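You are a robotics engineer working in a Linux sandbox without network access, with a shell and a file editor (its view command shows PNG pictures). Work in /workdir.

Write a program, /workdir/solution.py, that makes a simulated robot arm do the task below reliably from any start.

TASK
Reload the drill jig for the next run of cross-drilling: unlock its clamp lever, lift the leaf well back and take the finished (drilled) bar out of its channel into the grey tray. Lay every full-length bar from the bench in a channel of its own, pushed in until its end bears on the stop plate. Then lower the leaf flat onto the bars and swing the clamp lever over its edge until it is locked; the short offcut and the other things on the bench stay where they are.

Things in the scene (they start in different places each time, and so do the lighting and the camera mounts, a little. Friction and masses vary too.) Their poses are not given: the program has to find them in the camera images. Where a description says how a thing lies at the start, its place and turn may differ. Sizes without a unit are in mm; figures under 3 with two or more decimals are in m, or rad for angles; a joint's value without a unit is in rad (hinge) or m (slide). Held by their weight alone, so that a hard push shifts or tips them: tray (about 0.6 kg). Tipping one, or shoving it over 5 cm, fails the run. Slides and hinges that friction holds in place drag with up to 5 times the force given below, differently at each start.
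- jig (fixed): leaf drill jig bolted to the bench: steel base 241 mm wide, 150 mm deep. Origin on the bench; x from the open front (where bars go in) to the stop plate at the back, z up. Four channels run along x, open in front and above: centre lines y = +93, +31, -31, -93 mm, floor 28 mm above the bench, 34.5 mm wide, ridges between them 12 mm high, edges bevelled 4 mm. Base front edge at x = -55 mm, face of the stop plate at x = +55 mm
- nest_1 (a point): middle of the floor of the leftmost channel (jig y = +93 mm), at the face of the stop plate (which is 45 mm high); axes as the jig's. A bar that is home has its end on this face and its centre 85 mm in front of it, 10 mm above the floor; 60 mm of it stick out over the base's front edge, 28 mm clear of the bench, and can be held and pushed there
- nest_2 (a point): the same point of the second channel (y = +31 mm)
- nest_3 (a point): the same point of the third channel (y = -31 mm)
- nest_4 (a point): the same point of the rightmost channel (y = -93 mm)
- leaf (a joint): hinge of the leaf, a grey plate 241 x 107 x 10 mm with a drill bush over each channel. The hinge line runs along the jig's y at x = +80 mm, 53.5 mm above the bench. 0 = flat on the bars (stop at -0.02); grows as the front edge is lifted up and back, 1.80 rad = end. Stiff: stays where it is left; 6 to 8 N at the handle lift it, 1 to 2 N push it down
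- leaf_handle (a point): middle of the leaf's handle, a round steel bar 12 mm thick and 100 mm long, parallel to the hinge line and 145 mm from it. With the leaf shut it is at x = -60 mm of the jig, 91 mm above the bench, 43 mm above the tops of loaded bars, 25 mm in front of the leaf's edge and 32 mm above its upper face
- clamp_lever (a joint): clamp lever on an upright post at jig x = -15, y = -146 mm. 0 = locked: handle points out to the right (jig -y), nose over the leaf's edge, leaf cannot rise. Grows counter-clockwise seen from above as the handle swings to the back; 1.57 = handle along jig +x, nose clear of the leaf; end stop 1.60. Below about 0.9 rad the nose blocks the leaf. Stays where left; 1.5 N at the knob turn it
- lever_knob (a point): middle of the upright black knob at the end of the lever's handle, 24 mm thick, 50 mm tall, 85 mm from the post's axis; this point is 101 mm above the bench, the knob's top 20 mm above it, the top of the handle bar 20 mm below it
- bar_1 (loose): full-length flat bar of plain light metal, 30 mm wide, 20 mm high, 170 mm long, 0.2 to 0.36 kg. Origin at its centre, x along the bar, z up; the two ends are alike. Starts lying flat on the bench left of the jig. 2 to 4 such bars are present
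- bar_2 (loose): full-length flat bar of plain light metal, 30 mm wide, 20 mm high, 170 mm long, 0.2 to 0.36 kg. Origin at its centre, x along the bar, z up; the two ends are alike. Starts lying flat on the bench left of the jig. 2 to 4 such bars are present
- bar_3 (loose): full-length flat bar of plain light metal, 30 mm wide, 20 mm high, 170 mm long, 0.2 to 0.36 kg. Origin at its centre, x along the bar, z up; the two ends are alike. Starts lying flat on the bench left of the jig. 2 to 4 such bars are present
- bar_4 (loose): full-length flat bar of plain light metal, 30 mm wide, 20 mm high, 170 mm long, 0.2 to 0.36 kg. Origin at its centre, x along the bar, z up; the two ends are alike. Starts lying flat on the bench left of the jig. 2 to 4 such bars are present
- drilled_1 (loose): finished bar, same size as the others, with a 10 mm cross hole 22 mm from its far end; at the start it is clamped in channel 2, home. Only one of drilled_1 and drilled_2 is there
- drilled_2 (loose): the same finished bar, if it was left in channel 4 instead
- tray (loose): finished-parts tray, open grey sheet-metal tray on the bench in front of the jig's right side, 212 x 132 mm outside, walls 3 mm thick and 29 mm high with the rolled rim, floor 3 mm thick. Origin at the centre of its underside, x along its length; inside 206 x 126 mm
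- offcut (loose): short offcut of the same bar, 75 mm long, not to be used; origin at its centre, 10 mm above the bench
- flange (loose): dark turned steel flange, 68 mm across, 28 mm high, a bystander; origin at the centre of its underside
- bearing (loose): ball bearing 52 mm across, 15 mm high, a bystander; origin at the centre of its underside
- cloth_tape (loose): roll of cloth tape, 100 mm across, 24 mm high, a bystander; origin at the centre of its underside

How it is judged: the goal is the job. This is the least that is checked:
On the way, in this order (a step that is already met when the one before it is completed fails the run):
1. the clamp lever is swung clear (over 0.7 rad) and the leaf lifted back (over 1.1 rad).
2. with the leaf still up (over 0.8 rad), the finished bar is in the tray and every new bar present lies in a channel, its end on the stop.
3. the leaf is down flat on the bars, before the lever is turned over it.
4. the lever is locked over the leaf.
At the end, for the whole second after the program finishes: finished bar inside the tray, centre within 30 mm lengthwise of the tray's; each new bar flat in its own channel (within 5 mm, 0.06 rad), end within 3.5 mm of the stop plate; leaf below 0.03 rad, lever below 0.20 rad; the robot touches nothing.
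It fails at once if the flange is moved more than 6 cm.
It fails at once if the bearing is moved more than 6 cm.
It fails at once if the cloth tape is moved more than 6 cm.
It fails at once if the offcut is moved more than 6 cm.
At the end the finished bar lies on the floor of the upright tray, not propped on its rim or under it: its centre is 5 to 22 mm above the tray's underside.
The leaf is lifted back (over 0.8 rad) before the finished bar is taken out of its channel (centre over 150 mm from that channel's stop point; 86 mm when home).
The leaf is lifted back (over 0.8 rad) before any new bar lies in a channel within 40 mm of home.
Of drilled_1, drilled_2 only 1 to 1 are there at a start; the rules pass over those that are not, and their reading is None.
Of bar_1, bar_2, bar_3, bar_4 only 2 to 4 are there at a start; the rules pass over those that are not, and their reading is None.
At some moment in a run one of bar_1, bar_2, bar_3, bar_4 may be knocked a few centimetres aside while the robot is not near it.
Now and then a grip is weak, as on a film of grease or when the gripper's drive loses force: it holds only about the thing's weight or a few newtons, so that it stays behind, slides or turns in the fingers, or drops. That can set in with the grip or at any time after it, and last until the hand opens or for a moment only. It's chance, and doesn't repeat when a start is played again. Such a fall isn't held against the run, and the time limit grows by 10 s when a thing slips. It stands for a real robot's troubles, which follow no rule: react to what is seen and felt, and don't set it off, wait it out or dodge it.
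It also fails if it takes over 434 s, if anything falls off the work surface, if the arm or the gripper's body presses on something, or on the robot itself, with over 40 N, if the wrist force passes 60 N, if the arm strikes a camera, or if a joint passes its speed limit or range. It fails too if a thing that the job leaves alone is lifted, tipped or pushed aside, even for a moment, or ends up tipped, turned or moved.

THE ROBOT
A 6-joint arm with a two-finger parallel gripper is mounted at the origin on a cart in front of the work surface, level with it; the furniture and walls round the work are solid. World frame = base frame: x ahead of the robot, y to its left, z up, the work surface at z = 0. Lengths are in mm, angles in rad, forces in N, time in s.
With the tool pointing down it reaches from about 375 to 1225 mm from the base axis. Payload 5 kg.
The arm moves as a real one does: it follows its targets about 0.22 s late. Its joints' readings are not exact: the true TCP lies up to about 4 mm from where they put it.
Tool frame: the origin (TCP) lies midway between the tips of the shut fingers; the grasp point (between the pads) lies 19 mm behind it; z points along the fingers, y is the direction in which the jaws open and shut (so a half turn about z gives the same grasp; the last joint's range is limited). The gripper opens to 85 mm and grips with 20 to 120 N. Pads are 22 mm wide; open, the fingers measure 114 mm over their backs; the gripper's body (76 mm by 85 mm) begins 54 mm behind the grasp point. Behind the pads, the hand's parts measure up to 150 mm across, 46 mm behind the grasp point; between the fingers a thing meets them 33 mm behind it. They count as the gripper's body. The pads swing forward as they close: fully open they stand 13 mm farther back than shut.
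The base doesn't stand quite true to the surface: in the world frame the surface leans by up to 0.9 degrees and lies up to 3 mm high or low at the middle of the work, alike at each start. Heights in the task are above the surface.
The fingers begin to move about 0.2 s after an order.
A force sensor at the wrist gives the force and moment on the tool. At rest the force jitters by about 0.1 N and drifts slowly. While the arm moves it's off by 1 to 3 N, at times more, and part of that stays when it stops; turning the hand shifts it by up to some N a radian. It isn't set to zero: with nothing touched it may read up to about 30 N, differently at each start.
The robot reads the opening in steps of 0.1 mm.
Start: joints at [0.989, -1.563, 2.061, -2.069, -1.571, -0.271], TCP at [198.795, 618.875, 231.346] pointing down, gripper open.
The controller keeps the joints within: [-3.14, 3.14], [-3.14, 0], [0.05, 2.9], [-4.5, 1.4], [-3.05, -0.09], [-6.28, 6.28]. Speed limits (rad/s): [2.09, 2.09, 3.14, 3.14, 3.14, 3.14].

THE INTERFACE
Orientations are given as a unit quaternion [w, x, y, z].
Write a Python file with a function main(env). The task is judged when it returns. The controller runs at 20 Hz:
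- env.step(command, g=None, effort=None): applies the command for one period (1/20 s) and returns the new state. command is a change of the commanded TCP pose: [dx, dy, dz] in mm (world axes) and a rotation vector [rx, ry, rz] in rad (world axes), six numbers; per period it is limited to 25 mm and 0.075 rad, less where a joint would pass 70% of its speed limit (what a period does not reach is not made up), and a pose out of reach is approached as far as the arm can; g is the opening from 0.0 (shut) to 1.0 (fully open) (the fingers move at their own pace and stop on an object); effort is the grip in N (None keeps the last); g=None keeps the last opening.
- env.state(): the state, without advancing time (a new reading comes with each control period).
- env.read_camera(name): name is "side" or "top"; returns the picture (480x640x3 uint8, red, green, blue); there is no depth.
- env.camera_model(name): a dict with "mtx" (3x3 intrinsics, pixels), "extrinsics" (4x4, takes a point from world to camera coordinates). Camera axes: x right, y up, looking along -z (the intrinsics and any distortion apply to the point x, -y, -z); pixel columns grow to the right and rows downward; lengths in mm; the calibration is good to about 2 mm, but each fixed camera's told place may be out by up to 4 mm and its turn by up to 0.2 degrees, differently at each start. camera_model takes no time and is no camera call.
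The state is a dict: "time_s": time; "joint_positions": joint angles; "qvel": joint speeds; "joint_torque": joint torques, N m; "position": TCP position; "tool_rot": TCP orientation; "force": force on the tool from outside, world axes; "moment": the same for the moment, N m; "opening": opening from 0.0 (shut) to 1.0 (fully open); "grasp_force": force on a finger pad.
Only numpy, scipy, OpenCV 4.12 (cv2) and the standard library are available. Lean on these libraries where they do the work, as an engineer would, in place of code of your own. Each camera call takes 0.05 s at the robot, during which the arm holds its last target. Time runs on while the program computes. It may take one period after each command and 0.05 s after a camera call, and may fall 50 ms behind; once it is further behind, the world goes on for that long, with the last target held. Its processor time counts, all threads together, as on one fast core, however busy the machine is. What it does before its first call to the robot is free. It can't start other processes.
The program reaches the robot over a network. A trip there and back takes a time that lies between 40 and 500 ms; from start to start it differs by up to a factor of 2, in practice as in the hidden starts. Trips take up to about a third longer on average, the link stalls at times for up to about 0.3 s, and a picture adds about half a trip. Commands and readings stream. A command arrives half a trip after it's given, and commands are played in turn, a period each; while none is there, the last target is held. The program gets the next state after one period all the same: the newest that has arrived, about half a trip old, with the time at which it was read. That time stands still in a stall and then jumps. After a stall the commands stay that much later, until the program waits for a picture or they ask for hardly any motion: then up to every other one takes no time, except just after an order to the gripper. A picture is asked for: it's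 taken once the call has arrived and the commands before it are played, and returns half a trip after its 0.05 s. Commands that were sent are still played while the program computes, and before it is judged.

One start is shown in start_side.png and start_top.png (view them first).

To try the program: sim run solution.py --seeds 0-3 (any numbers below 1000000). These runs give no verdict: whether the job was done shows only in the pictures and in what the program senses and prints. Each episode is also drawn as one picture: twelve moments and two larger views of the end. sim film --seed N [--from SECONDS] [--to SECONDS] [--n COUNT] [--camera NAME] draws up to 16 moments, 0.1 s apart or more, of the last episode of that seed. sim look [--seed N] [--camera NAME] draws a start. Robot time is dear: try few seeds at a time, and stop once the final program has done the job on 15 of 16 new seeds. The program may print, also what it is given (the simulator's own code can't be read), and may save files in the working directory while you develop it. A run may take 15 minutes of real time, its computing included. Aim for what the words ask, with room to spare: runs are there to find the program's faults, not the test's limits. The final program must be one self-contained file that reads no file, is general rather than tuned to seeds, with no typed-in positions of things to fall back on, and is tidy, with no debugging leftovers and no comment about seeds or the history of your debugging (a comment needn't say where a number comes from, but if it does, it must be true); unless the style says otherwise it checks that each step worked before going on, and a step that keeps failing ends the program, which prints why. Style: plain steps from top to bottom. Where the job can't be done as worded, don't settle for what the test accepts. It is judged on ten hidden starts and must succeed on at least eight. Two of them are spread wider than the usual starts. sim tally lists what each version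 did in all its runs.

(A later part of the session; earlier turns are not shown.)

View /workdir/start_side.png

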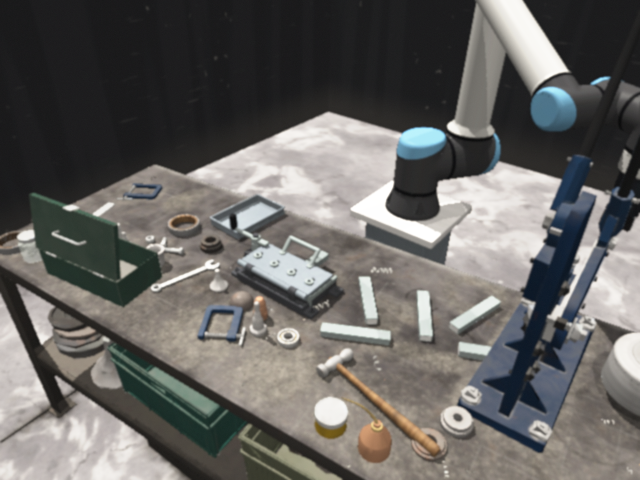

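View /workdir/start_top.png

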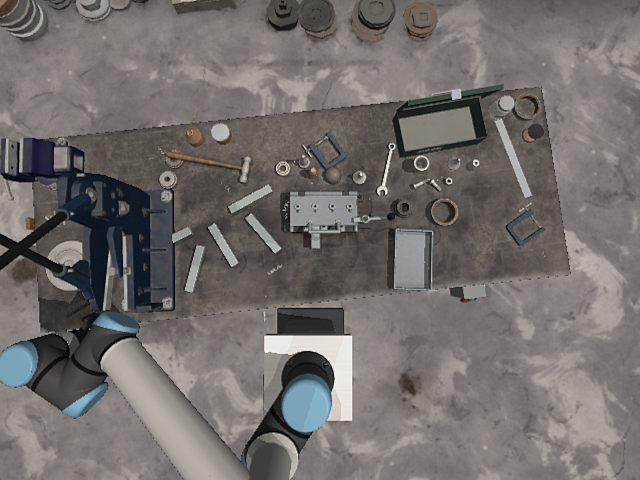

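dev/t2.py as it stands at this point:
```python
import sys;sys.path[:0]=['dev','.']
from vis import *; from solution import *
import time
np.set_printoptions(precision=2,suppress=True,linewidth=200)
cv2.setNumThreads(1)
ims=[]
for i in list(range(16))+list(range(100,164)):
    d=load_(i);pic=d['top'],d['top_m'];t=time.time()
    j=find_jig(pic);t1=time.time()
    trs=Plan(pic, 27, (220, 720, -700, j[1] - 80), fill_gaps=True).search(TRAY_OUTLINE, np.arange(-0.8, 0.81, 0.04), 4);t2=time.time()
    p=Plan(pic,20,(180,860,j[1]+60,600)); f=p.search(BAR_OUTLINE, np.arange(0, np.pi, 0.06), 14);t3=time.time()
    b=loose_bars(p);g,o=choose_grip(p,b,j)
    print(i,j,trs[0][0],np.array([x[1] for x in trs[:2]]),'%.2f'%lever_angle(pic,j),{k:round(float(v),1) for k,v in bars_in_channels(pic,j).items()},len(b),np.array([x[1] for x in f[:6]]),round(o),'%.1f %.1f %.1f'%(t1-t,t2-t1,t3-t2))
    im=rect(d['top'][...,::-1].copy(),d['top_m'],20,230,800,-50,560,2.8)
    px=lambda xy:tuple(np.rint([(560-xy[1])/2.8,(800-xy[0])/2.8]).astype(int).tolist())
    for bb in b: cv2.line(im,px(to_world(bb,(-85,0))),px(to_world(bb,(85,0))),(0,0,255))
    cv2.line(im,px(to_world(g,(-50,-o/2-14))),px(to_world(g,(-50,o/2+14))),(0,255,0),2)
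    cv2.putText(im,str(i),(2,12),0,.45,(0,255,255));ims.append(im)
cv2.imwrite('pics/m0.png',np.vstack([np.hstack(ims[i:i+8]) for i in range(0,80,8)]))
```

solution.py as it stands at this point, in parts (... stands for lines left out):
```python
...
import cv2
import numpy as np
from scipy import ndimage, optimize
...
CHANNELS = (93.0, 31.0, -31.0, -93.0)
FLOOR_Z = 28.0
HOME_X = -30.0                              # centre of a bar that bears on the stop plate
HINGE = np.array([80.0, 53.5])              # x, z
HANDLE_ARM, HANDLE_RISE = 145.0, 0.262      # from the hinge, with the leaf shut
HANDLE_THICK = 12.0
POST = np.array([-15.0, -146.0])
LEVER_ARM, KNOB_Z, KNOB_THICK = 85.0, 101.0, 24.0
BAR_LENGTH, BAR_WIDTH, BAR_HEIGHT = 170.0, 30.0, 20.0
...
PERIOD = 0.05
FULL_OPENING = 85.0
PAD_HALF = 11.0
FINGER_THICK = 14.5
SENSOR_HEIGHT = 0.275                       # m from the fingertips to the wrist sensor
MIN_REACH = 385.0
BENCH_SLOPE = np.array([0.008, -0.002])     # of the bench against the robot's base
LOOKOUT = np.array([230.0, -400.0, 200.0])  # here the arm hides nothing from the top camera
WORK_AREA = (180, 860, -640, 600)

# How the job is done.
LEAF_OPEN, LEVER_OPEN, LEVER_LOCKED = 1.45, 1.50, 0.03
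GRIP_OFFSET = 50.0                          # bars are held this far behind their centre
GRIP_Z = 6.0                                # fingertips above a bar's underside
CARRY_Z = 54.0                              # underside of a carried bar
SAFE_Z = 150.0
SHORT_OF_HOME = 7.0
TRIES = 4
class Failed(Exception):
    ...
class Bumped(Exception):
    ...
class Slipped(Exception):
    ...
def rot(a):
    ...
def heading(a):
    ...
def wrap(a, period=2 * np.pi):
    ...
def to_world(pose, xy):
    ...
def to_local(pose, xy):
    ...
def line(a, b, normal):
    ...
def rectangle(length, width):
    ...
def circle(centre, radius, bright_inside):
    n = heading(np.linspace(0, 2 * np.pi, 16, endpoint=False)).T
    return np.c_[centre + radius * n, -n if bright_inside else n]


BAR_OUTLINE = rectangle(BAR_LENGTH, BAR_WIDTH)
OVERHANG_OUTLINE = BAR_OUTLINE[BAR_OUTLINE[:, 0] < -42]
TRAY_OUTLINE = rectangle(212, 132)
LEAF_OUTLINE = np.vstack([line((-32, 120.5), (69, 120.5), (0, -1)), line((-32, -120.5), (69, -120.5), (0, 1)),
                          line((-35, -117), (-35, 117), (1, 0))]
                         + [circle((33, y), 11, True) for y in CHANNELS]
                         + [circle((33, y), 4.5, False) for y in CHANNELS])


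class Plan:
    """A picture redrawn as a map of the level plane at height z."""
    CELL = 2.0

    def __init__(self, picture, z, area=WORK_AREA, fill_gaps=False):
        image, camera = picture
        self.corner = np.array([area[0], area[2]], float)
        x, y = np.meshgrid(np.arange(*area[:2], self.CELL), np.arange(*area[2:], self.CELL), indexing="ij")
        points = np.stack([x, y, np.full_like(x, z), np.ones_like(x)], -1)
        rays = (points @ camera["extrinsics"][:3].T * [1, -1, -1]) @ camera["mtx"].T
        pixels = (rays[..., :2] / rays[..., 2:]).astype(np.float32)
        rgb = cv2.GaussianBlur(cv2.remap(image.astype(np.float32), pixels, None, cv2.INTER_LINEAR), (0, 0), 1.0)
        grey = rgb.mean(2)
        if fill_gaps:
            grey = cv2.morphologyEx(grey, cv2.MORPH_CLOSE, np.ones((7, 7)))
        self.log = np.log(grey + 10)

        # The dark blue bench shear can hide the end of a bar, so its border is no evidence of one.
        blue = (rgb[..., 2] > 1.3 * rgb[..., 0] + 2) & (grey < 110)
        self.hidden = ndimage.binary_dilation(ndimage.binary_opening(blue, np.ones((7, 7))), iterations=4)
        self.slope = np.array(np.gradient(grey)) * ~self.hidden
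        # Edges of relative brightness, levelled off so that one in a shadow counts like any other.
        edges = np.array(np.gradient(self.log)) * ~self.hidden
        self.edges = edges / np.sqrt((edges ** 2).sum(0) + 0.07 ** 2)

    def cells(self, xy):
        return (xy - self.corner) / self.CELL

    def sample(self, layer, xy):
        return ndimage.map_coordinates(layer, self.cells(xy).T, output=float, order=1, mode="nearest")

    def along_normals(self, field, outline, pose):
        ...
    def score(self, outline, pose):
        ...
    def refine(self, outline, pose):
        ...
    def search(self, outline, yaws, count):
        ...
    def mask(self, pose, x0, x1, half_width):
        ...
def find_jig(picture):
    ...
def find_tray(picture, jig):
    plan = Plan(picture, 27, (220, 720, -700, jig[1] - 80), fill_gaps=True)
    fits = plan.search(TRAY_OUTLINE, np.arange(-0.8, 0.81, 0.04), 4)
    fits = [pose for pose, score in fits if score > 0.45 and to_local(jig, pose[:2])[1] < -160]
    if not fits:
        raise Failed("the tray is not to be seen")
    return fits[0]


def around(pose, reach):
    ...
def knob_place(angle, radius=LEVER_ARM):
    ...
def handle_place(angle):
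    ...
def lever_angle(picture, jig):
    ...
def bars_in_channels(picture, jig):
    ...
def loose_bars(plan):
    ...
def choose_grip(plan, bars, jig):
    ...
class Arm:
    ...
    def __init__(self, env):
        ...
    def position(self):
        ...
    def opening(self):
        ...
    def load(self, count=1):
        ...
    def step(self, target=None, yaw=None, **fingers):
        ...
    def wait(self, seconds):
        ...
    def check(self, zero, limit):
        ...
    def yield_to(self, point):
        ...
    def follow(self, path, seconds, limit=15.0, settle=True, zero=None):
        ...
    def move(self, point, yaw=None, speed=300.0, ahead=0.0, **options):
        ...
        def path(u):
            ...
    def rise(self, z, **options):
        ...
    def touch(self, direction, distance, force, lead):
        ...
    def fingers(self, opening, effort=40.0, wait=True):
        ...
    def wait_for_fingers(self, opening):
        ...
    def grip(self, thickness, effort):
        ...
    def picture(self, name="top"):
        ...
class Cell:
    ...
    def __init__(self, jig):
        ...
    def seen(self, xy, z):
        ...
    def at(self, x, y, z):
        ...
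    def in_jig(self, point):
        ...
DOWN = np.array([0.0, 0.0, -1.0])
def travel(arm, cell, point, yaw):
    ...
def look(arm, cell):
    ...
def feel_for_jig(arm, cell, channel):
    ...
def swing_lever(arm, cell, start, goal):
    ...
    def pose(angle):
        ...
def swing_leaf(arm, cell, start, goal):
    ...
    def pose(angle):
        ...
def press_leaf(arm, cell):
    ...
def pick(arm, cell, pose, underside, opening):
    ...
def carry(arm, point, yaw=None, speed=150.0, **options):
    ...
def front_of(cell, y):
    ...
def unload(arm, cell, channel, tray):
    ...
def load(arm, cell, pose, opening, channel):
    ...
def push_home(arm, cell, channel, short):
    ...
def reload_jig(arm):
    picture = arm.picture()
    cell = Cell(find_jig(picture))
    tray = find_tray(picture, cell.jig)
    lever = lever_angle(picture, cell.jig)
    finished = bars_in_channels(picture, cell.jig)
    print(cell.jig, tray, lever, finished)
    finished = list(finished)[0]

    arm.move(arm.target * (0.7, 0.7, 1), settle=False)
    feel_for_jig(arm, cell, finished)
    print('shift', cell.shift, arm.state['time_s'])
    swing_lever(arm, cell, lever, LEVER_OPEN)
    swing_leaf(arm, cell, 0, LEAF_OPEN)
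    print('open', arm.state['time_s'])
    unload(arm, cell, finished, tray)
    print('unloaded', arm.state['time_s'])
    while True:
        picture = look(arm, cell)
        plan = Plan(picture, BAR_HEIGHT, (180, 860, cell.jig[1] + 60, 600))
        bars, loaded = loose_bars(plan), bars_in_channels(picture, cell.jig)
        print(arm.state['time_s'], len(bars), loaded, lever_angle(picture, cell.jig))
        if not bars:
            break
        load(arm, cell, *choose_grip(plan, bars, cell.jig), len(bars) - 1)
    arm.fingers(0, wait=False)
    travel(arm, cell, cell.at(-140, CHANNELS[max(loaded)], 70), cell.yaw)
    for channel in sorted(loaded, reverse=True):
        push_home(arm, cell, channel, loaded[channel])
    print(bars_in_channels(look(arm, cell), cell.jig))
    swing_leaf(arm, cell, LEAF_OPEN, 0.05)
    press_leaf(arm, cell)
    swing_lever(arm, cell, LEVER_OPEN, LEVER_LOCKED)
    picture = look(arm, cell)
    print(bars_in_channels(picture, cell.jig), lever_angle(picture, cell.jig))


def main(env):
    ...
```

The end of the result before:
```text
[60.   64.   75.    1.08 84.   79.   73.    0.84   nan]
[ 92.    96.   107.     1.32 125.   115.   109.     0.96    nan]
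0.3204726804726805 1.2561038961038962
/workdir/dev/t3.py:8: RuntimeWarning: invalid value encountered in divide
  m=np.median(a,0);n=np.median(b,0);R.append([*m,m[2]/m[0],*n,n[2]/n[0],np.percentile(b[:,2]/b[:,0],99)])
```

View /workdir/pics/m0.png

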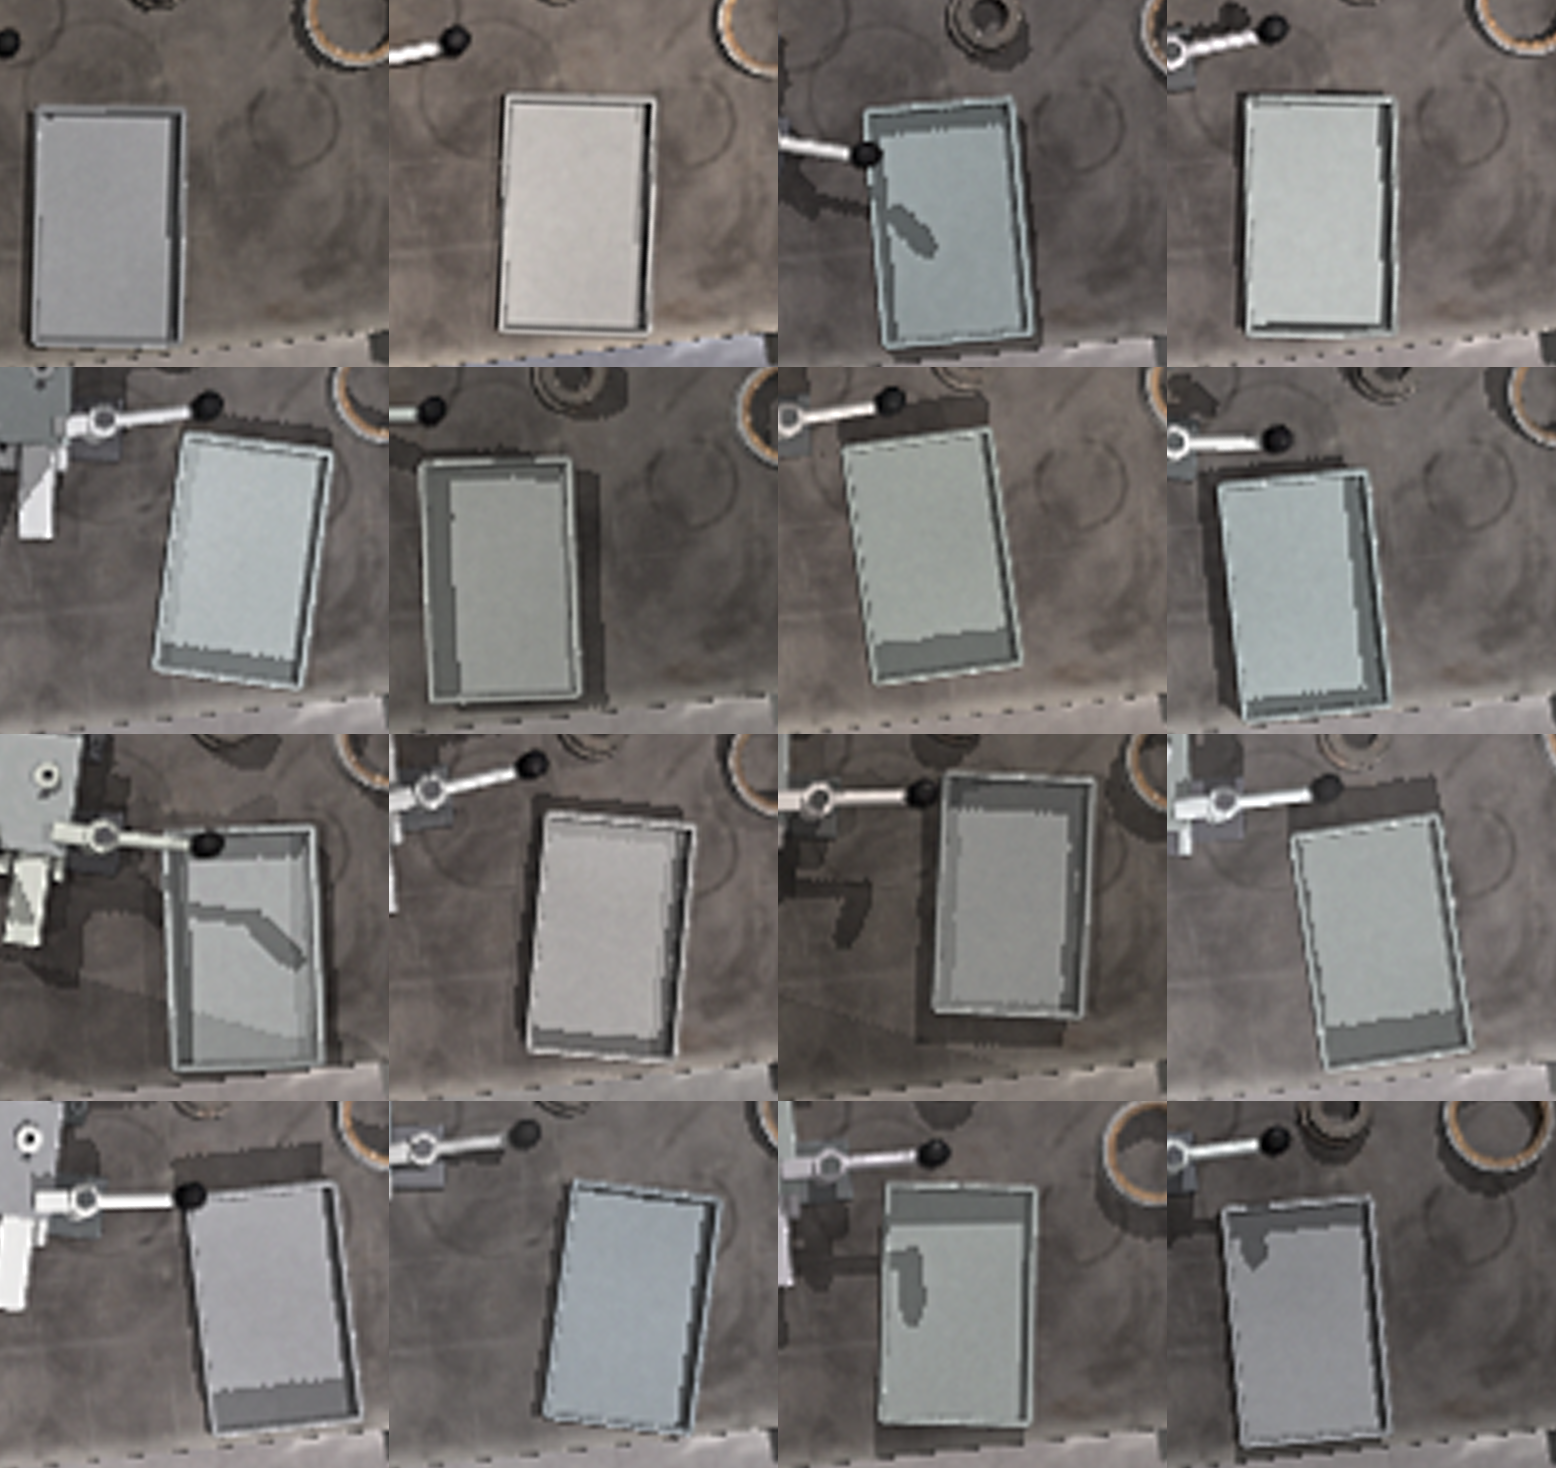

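```bash
cd /workdir; python3 - <<'E'
s=open('solution.py').read()
s=s.replace('''TRAY_OUTLINE = rectangle(212, 132)''','''TRAY_OUTLINE = np.vstack([rectangle(215, 135), rectangle(201, 121) * (1, 1, -1, -1)])   # the thin bright rim''')
a=s.index('    def __init__(self, picture, z, area');b=s.index('    def cells(')
s=s[:a]+'''    def __init__(self, picture, z, area):
        image, camera = picture
        self.corner = np.array([area[0], area[2]], float)
        x, y = np.meshgrid(np.arange(*area[:2], self.CELL), np.arange(*area[2:], self.CELL), indexing="ij")
        points = np.stack([x, y, np.full_like(x, z), np.ones_like(x)], -1)
        rays = (points @ camera["extrinsics"][:3].T * [1, -1, -1]) @ camera["mtx"].T
        pixels = (rays[..., :2] / rays[..., 2:]).astype(np.float32)
        self.rgb = cv2.GaussianBlur(cv2.remap(image.astype(np.float32), pixels, None, cv2.INTER_LINEAR), (0, 0), 0.9)
        self.log = np.log(self.rgb.mean(2) + 10)
        self.slope = np.array(np.gradient(self.rgb.mean(2)))
        # Edges of relative brightness, levelled off so that one in a shadow counts like any other.
        edges = np.array(np.gradient(self.log))
        self.edges = edges / np.sqrt((edges ** 2).sum(0) + 0.07 ** 2)
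        self.hidden = np.zeros(self.log.shape, bool)

    def hide_shear(self):
        """The dark blue bench shear can cover the end of a bar, so its border is no evidence of one."""
        blueness = (self.rgb[..., 2] + 1) / (self.rgb[..., 0] + 1)
        blue = (blueness > 1.12 * np.median(blueness)) & (self.log < np.median(self.log) + 0.05)
        labels, _ = ndimage.label(ndimage.binary_opening(blue, np.ones((5, 5))))
        at_left = labels[:, -10][labels[:, -10] > 0]
        if at_left.size:
            shear = np.argwhere(labels == np.bincount(at_left).argmax())[:, ::-1]
            hull = cv2.fillConvexPoly(np.zeros(labels.shape, np.uint8), cv2.convexHull(shear.astype(np.int32)), 1)
            self.hidden = ndimage.binary_dilation(hull, iterations=4)
            self.slope[:, self.hidden] = self.edges[:, self.hidden] = 0

'''+s[b:]
s=s.replace("(220, 720, -700, jig[1] - 80), fill_gaps=True)","(220, 720, -700, jig[1] - 80))").replace("plan = Plan(picture, 27,","plan = Plan(picture, 29,")
s=s.replace("WORK_AREA = (180, 860, -640, 600)\n","")
s=s.replace('''        plan = Plan(picture, BAR_HEIGHT, (180, 860, cell.jig[1] + 60, 600))
''','''        plan = Plan(picture, BAR_HEIGHT, (180, 860, cell.jig[1] + 60, 580))
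        plan.hide_shear()
''')
open('solution.py','w').write(s)
s=open('dev/t2.py').read()
s=s.replace(", fill_gaps=True","").replace("pic, 27","pic, 29").replace("j[1]+60,600));","j[1]+60,580));p.hide_shear();")
s=s.replace("    px=lambda","    h=cv2.resize(p.hidden.astype(np.uint8),None,fx=1,fy=1)\n    px=lambda").replace("    for bb in b:","    for c in cv2.findContours(h,0,2)[0]: cv2.polylines(im,[np.array([px(p.corner+q[0,::-1]*2) for q in c])],True,(255,0,0))\n    for bb in b:")
s=s.replace("print(i,j,","print(i,").replace(",'%.1f %.1f %.1f'%(t1-t,t2-t1,t3-t2)","")
open('dev/t2.py','w').write(s)
E
python3 dev/t2.py
```

View /workdir/pics/m0.png

```text
0 [ 451.02 -383.34   -0.1 ] [0.43 0.33] 0.09 {3: 1.2} 3 [0.96 0.95 0.95 0.61 0.44 0.44] 54
1 [ 419.16 -269.25   -0.01] [0.42 0.41] 0.02 {3: 1.3} 4 [0.94 0.93 0.93 0.91 0.69 0.5 ] 54
2 [ 438.67 -373.66    0.03] [0.5 0.5] 0.06 {3: 1.4} 3 [0.96 0.96 0.94 0.72 0.57 0.46] 54
3 [ 453.14 -265.1     0.14] [0.46 0.32] -0.02 {1: 0.7} 4 [0.95 0.95 0.95 0.95 0.94 0.83] 54
4 [ 425.88 -269.48   -0.04] [0.51 0.33] 0.08 {1: 0.9} 2 [0.96 0.95 0.52 0.48 0.48 0.48] 54
5 [ 422.41 -280.69    0.1 ] [0.47 0.38] -0.02 {1: 1.0} 2 [0.96 0.95 0.67 0.5  0.48 0.48] 54
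6 [ 437.54 -300.43    0.09] [0.43 0.4 ] 0.12 {3: 1.6} 4 [0.95 0.95 0.94 0.94 0.94 0.94] 54
7 [ 432.53 -287.52    0.02] [0.42 0.36] 0.03 {1: 0.8} 4 [0.96 0.96 0.96 0.95 0.95 0.51] 54
8 [ 416.11 -341.04   -0.03] [0.42 0.33] 0.11 {1: 1.0} 3 [0.96 0.95 0.95 0.59 0.5  0.47] 54
9 [ 424.74 -349.92    0.08] [0.51 0.5 ] 0.08 {3: 1.8} 3 [0.96 0.95 0.94 0.69 0.49 0.48] 54
10 [ 432.23 -365.37    0.13] [0.51 0.46] 0.05 {3: 1.4} 3 [0.94 0.94 0.93 0.49 0.43 0.42] 54
11 [ 420.9  -323.4     0.08] [0.6  0.49] -0.00 {1: 0.3} 4 [0.96 0.96 0.96 0.95 0.95 0.78] 54
12 [ 435.06 -363.84   -0.02] [0.44 0.39] 0.02 {3: 1.3} 2 [0.96 0.95 0.78 0.67 0.52 0.48] 54
13 [ 421.29 -377.21   -0.03] [0.49 0.42] -0.02 {1: 1.2} 2 [0.95 0.95 0.45 0.42 0.41 0.41] 54
14 [ 424.48 -310.      0.  ] [0.55 0.5 ] 0.07 {1: 1.0} 4 [0.94 0.94 0.94 0.94 0.73 0.56] 54
15 [ 414.13 -333.24    0.12] [0.46 0.34] 0.08 {1: 1.1} 3 [0.95 0.95 0.94 0.79 0.58 0.54] 54
100 [ 439.11 -384.07    0.01] [0.56 0.49] 0.13 {1: 1.7} 2 [0.94 0.94 0.94 0.75 0.67 0.64] 54
101 [ 419.68 -390.2     0.02] [0.43 0.32] 0.02 {1: 0.7} 3 [0.96 0.96 0.95 0.69 0.51 0.48] 54
102 [ 430.98 -417.42    0.15] [0.46 0.45] 0.10 {1: 1.8} 2 [0.95 0.95 0.63 0.46 0.45 0.43] 52
103 [ 468.79 -374.56   -0.13] [0.38 0.33] 0.08 {1: 1.5} 2 [0.95 0.95 0.61 0.5  0.48 0.47] 54
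104 [ 429.8  -322.06   -0.01] [0.46 0.41] 0.03 {3: 1.7} 2 [0.94 0.93 0.68 0.58 0.53 0.51] 54
105 [ 443.41 -343.5     0.  ] [0.47 0.34] 0.05 {1: 1.8} 3 [0.96 0.95 0.95 0.57 0.5  0.5 ] 54
106 [ 445.9  -389.69   -0.13] [0.55 0.44] 0.10 {3: 4.3} 3 [0.95 0.93 0.92 0.66 0.59 0.44] 54
107 [ 422.78 -330.33    0.14] [0.49 0.47] 0.04 {3: 1.7} 3 [0.96 0.95 0.95 0.95 0.45 0.44] 54
108 [ 423.22 -454.38   -0.09] [0.33 0.32] -0.00 {1: 2.0} 2 [0.95 0.87 0.52 0.47 0.46 0.46] 54
109 [ 421.69 -275.85    0.1 ] [0.45 0.29] 0.08 {1: 2.7} 2 [0.95 0.94 0.67 0.49 0.48 0.48] 54
110 [ 430.3  -269.57    0.04] [0.52 0.45] 0.01 {3: 1.3} 2 [0.93 0.82 0.46 0.46 0.46 0.44] 54
111 [ 448.98 -311.09    0.13] [0.52 0.36] 0.09 {1: 2.0} 2 [0.94 0.92 0.5  0.48 0.44 0.4 ] 54
112 [ 463.48 -405.5    -0.  ] [0.39 0.31] -0.02 {3: 1.4} 3 [0.96 0.96 0.95 0.66 0.61 0.61] 54
113 [ 423.86 -389.16    0.07] [0.45 0.37] 0.03 {3: 3.1} 3 [0.96 0.95 0.94 0.68 0.55 0.48] 54
114 [ 441.71 -290.76    0.15] [0.41 0.38] 0.06 {3: 1.7} 2 [0.96 0.95 0.5  0.48 0.47 0.46] 54
115 [ 420.99 -398.      0.05] [0.42 0.41] -0.02 {1: 1.6} 4 [0.96 0.95 0.93 0.93 0.7  0.61] 50
116 [ 440.53 -374.36   -0.06] [0.45 0.45] 0.06 {3: 1.6} 4 [0.95 0.95 0.94 0.93 0.74 0.71] 54
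117 [ 413.6  -295.84    0.11] [0.55 0.5 ] 0.06 {1: 0.3} 2 [0.94 0.94 0.47 0.46 0.44 0.43] 54
118 [ 413.87 -286.65    0.02] [0.46 0.45] 0.06 {1: 1.9} 3 [0.96 0.94 0.94 0.93 0.5  0.45] 54
119 [ 451.12 -266.17   -0.03] [0.48 0.45] 0.08 {1: 2.5} 2 [0.96 0.95 0.46 0.45 0.44 0.43] 54
120 [ 435.17 -390.19   -0.04] [0.49 0.39] 0.08 {3: 2.0} 4 [0.94 0.94 0.93 0.8  0.63 0.51] 54
121 [ 455.27 -398.2     0.03] [0.26 0.23] 0.07 {1: 2.9} 2 [0.94 0.9  0.58 0.47 0.44 0.43] 54
122 [ 441.17 -381.61   -0.01] [0.41 0.35] 0.06 {1: 3.0} 2 [0.96 0.95 0.61 0.47 0.44 0.44] 54
123 [ 429.18 -388.4     0.04] [0.55 0.45] 0.02 {3: 1.8} 4 [0.95 0.95 0.95 0.94 0.94 0.65] 54
124 [ 435.89 -420.4    -0.01] [0.47 0.43] 0.08 {1: 1.2} 2 [0.96 0.95 0.95 0.72 0.66 0.61] 54
125 [ 433.49 -307.45   -0.13] [0.38 0.33] -0.01 {1: 1.0} 4 [0.96 0.96 0.96 0.96 0.47 0.45] 54
126 [ 441.53 -420.34   -0.06] [0.37 0.34] -0.01 {1: 1.4} 4 [0.96 0.96 0.95 0.95 0.64 0.46] 54
127 [ 447.49 -271.99   -0.06] [0.4 0.3] 0.03 {3: 1.4} 4 [0.95 0.95 0.94 0.94 0.94 0.5 ] 54
128 [ 430.88 -287.58   -0.07] [0.45 0.4 ] 0.03 {1: 3.0} 2 [0.94 0.93 0.42 0.42 0.41 0.41] 54
129 [ 433.15 -368.41    0.08] [0.56 0.5 ] 0.09 {3: 1.8} 3 [0.96 0.95 0.95 0.74 0.67 0.45] 54
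130 [ 442.97 -279.49    0.  ] [0.4  0.34] 0.08 {3: 0.5} 3 [0.96 0.95 0.93 0.77 0.62 0.49] 54
131 [ 436.55 -311.45   -0.13] [0.56 0.49] -0.01 {1: 1.6} 2 [0.95 0.94 0.63 0.46 0.44 0.44] 54
132 [ 436.87 -370.77   -0.09] [0.57 0.49] 0.10 {3: 0.4} 2 [0.94 0.93 0.79 0.65 0.56 0.46] 54
133 [ 426.13 -375.02    0.01] [0.48 0.41] 0.06 {3: 1.9} 4 [0.96 0.95 0.95 0.94 0.57 0.48] 54
134 [ 436.79 -384.64   -0.13] [0.47 0.45] 0.02 {3: 1.2} 4 [0.96 0.94 0.94 0.92 0.44 0.42] 54
135 [ 414.73 -364.56   -0.04] [0.43 0.39] 0.02 {1: 1.6} 2 [0.95 0.95 0.94 0.77 0.62 0.62] 54
136 [ 415.45 -348.38    0.04] [0.42 0.41] 0.11 {1: 1.5} 3 [0.95 0.95 0.95 0.63 0.54 0.5 ] 54
137 [ 449.98 -349.5     0.  ] [0.34 0.32] 0.05 {3: 2.9} 2 [0.97 0.95 0.69 0.49 0.49 0.47] 54
138 [ 421.   -384.2    -0.08] [0.41 0.35] 0.11 {3: 2.2} 3 [0.94 0.94 0.93 0.61 0.42 0.41] 54
139 [ 436.78 -352.93   -0.07] [0.49 0.47] 0.13 {1: 1.2} 4 [0.96 0.94 0.93 0.89 0.57 0.47] 54
140 [ 435.26 -318.3    -0.11] [0.47 0.31] 0.07 {3: 2.2} 3 [0.94 0.94 0.93 0.71 0.43 0.42] 54
141 [ 475.78 -382.83   -0.05] [0.67 0.48] 0.07 {3: 2.1} 2 [0.95 0.95 0.64 0.57 0.42 0.41] 54
142 [ 438.64 -273.85   -0.07] [0.37 0.31] 0.08 {3: 1.9} 2 [0.95 0.94 0.94 0.45 0.43 0.43] 51
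143 [ 425.13 -374.9     0.14] [0.51 0.4 ] 0.09 {1: 1.8} 4 [0.96 0.95 0.95 0.9  0.45 0.42] 54
144 [ 414.54 -390.5    -0.09] [0.4  0.33] 0.02 {3: 1.6} 4 [0.96 0.96 0.96 0.95 0.56 0.56] 54
145 [ 422.26 -259.17    0.01] [0.42 0.36] 0.12 {3: 2.1} 4 [0.96 0.96 0.96 0.94 0.69 0.52] 54
146 [ 425.02 -386.47   -0.12] [0.54 0.44] 0.01 {3: 2.2} 4 [0.94 0.94 0.93 0.92 0.66 0.62] 54
147 [ 418.62 -394.01    0.14] [0.44 0.44] 0.08 {3: 0.9} 4 [0.95 0.95 0.95 0.95 0.95 0.94] 54
148 [ 409.73 -365.1     0.11] [0.51 0.5 ] 0.04 {1: 1.9} 4 [0.95 0.95 0.94 0.94 0.44 0.43] 54
149 [ 438.93 -356.81   -0.09] [0.4  0.36] 0.07 {1: 2.4} 2 [0.96 0.95 0.78 0.76 0.59 0.5 ] 54
150 [ 425.75 -436.03    0.09] [0.34 0.29] 0.08 {3: 0.8} 4 [0.96 0.95 0.95 0.94 0.46 0.46] 54
151 [ 431.06 -363.68    0.14] [0.4  0.29] 0.05 {1: 1.2} 2 [0.94 0.93 0.46 0.45 0.45 0.45] 54
152 [ 459.52 -276.79    0.04] [0.43 0.32] 0.08 {3: 2.2} 2 [0.96 0.96 0.95 0.49 0.45 0.44] 51
153 [ 423.07 -365.99    0.1 ] [0.54 0.48] 0.04 {1: -0.1} 4 [0.95 0.95 0.94 0.94 0.65 0.65] 54
154 [ 429.29 -418.9     0.11] [0.47 0.41] 0.14 {3: 2.8} 3 [0.95 0.94 0.94 0.78 0.64 0.54] 54
155 [ 436.49 -267.86   -0.09] [0.42 0.42] 0.01 {1: 2.2} 4 [0.96 0.96 0.96 0.96 0.48 0.46] 54
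156 [ 419.64 -450.54    0.09] [0.37 0.35] 0.03 {3: 0.4} 4 [0.95 0.94 0.94 0.94 0.93 0.53] 54
157 [ 437.93 -276.66    0.14] [0.39 0.37] 0.02 {1: 1.6} 3 [0.96 0.96 0.96 0.95 0.95 0.47] 54
158 [ 436.53 -390.44   -0.13] [0.5  0.44] 0.06 {3: 0.6} 3 [0.94 0.92 0.92 0.72 0.72 0.57] 54
159 [ 430.08 -270.38    0.02] [0.44 0.44] 0.12 {3: 2.4} 3 [0.94 0.93 0.92 0.76 0.52 0.48] 54
160 [ 428.83 -365.26   -0.08] [0.48 0.31] 0.07 {1: 2.4} 4 [0.95 0.94 0.93 0.93 0.69 0.68] 54
161 [ 471.12 -334.02   -0.01] [0.53 0.52] 0.07 {1: 1.7} 3 [0.95 0.94 0.94 0.47 0.47 0.47] 54
162 [ 438.21 -333.51   -0.02] [0.62 0.44] -0.01 {3: 0.8} 2 [0.94 0.94 0.94 0.52 0.48 0.46] 54
163 [ 422.97 -297.17    0.09] [0.56 0.45] 0.01 {3: 2.4} 2 [0.96 0.96 0.54 0.48 0.44 0.44] 54
```

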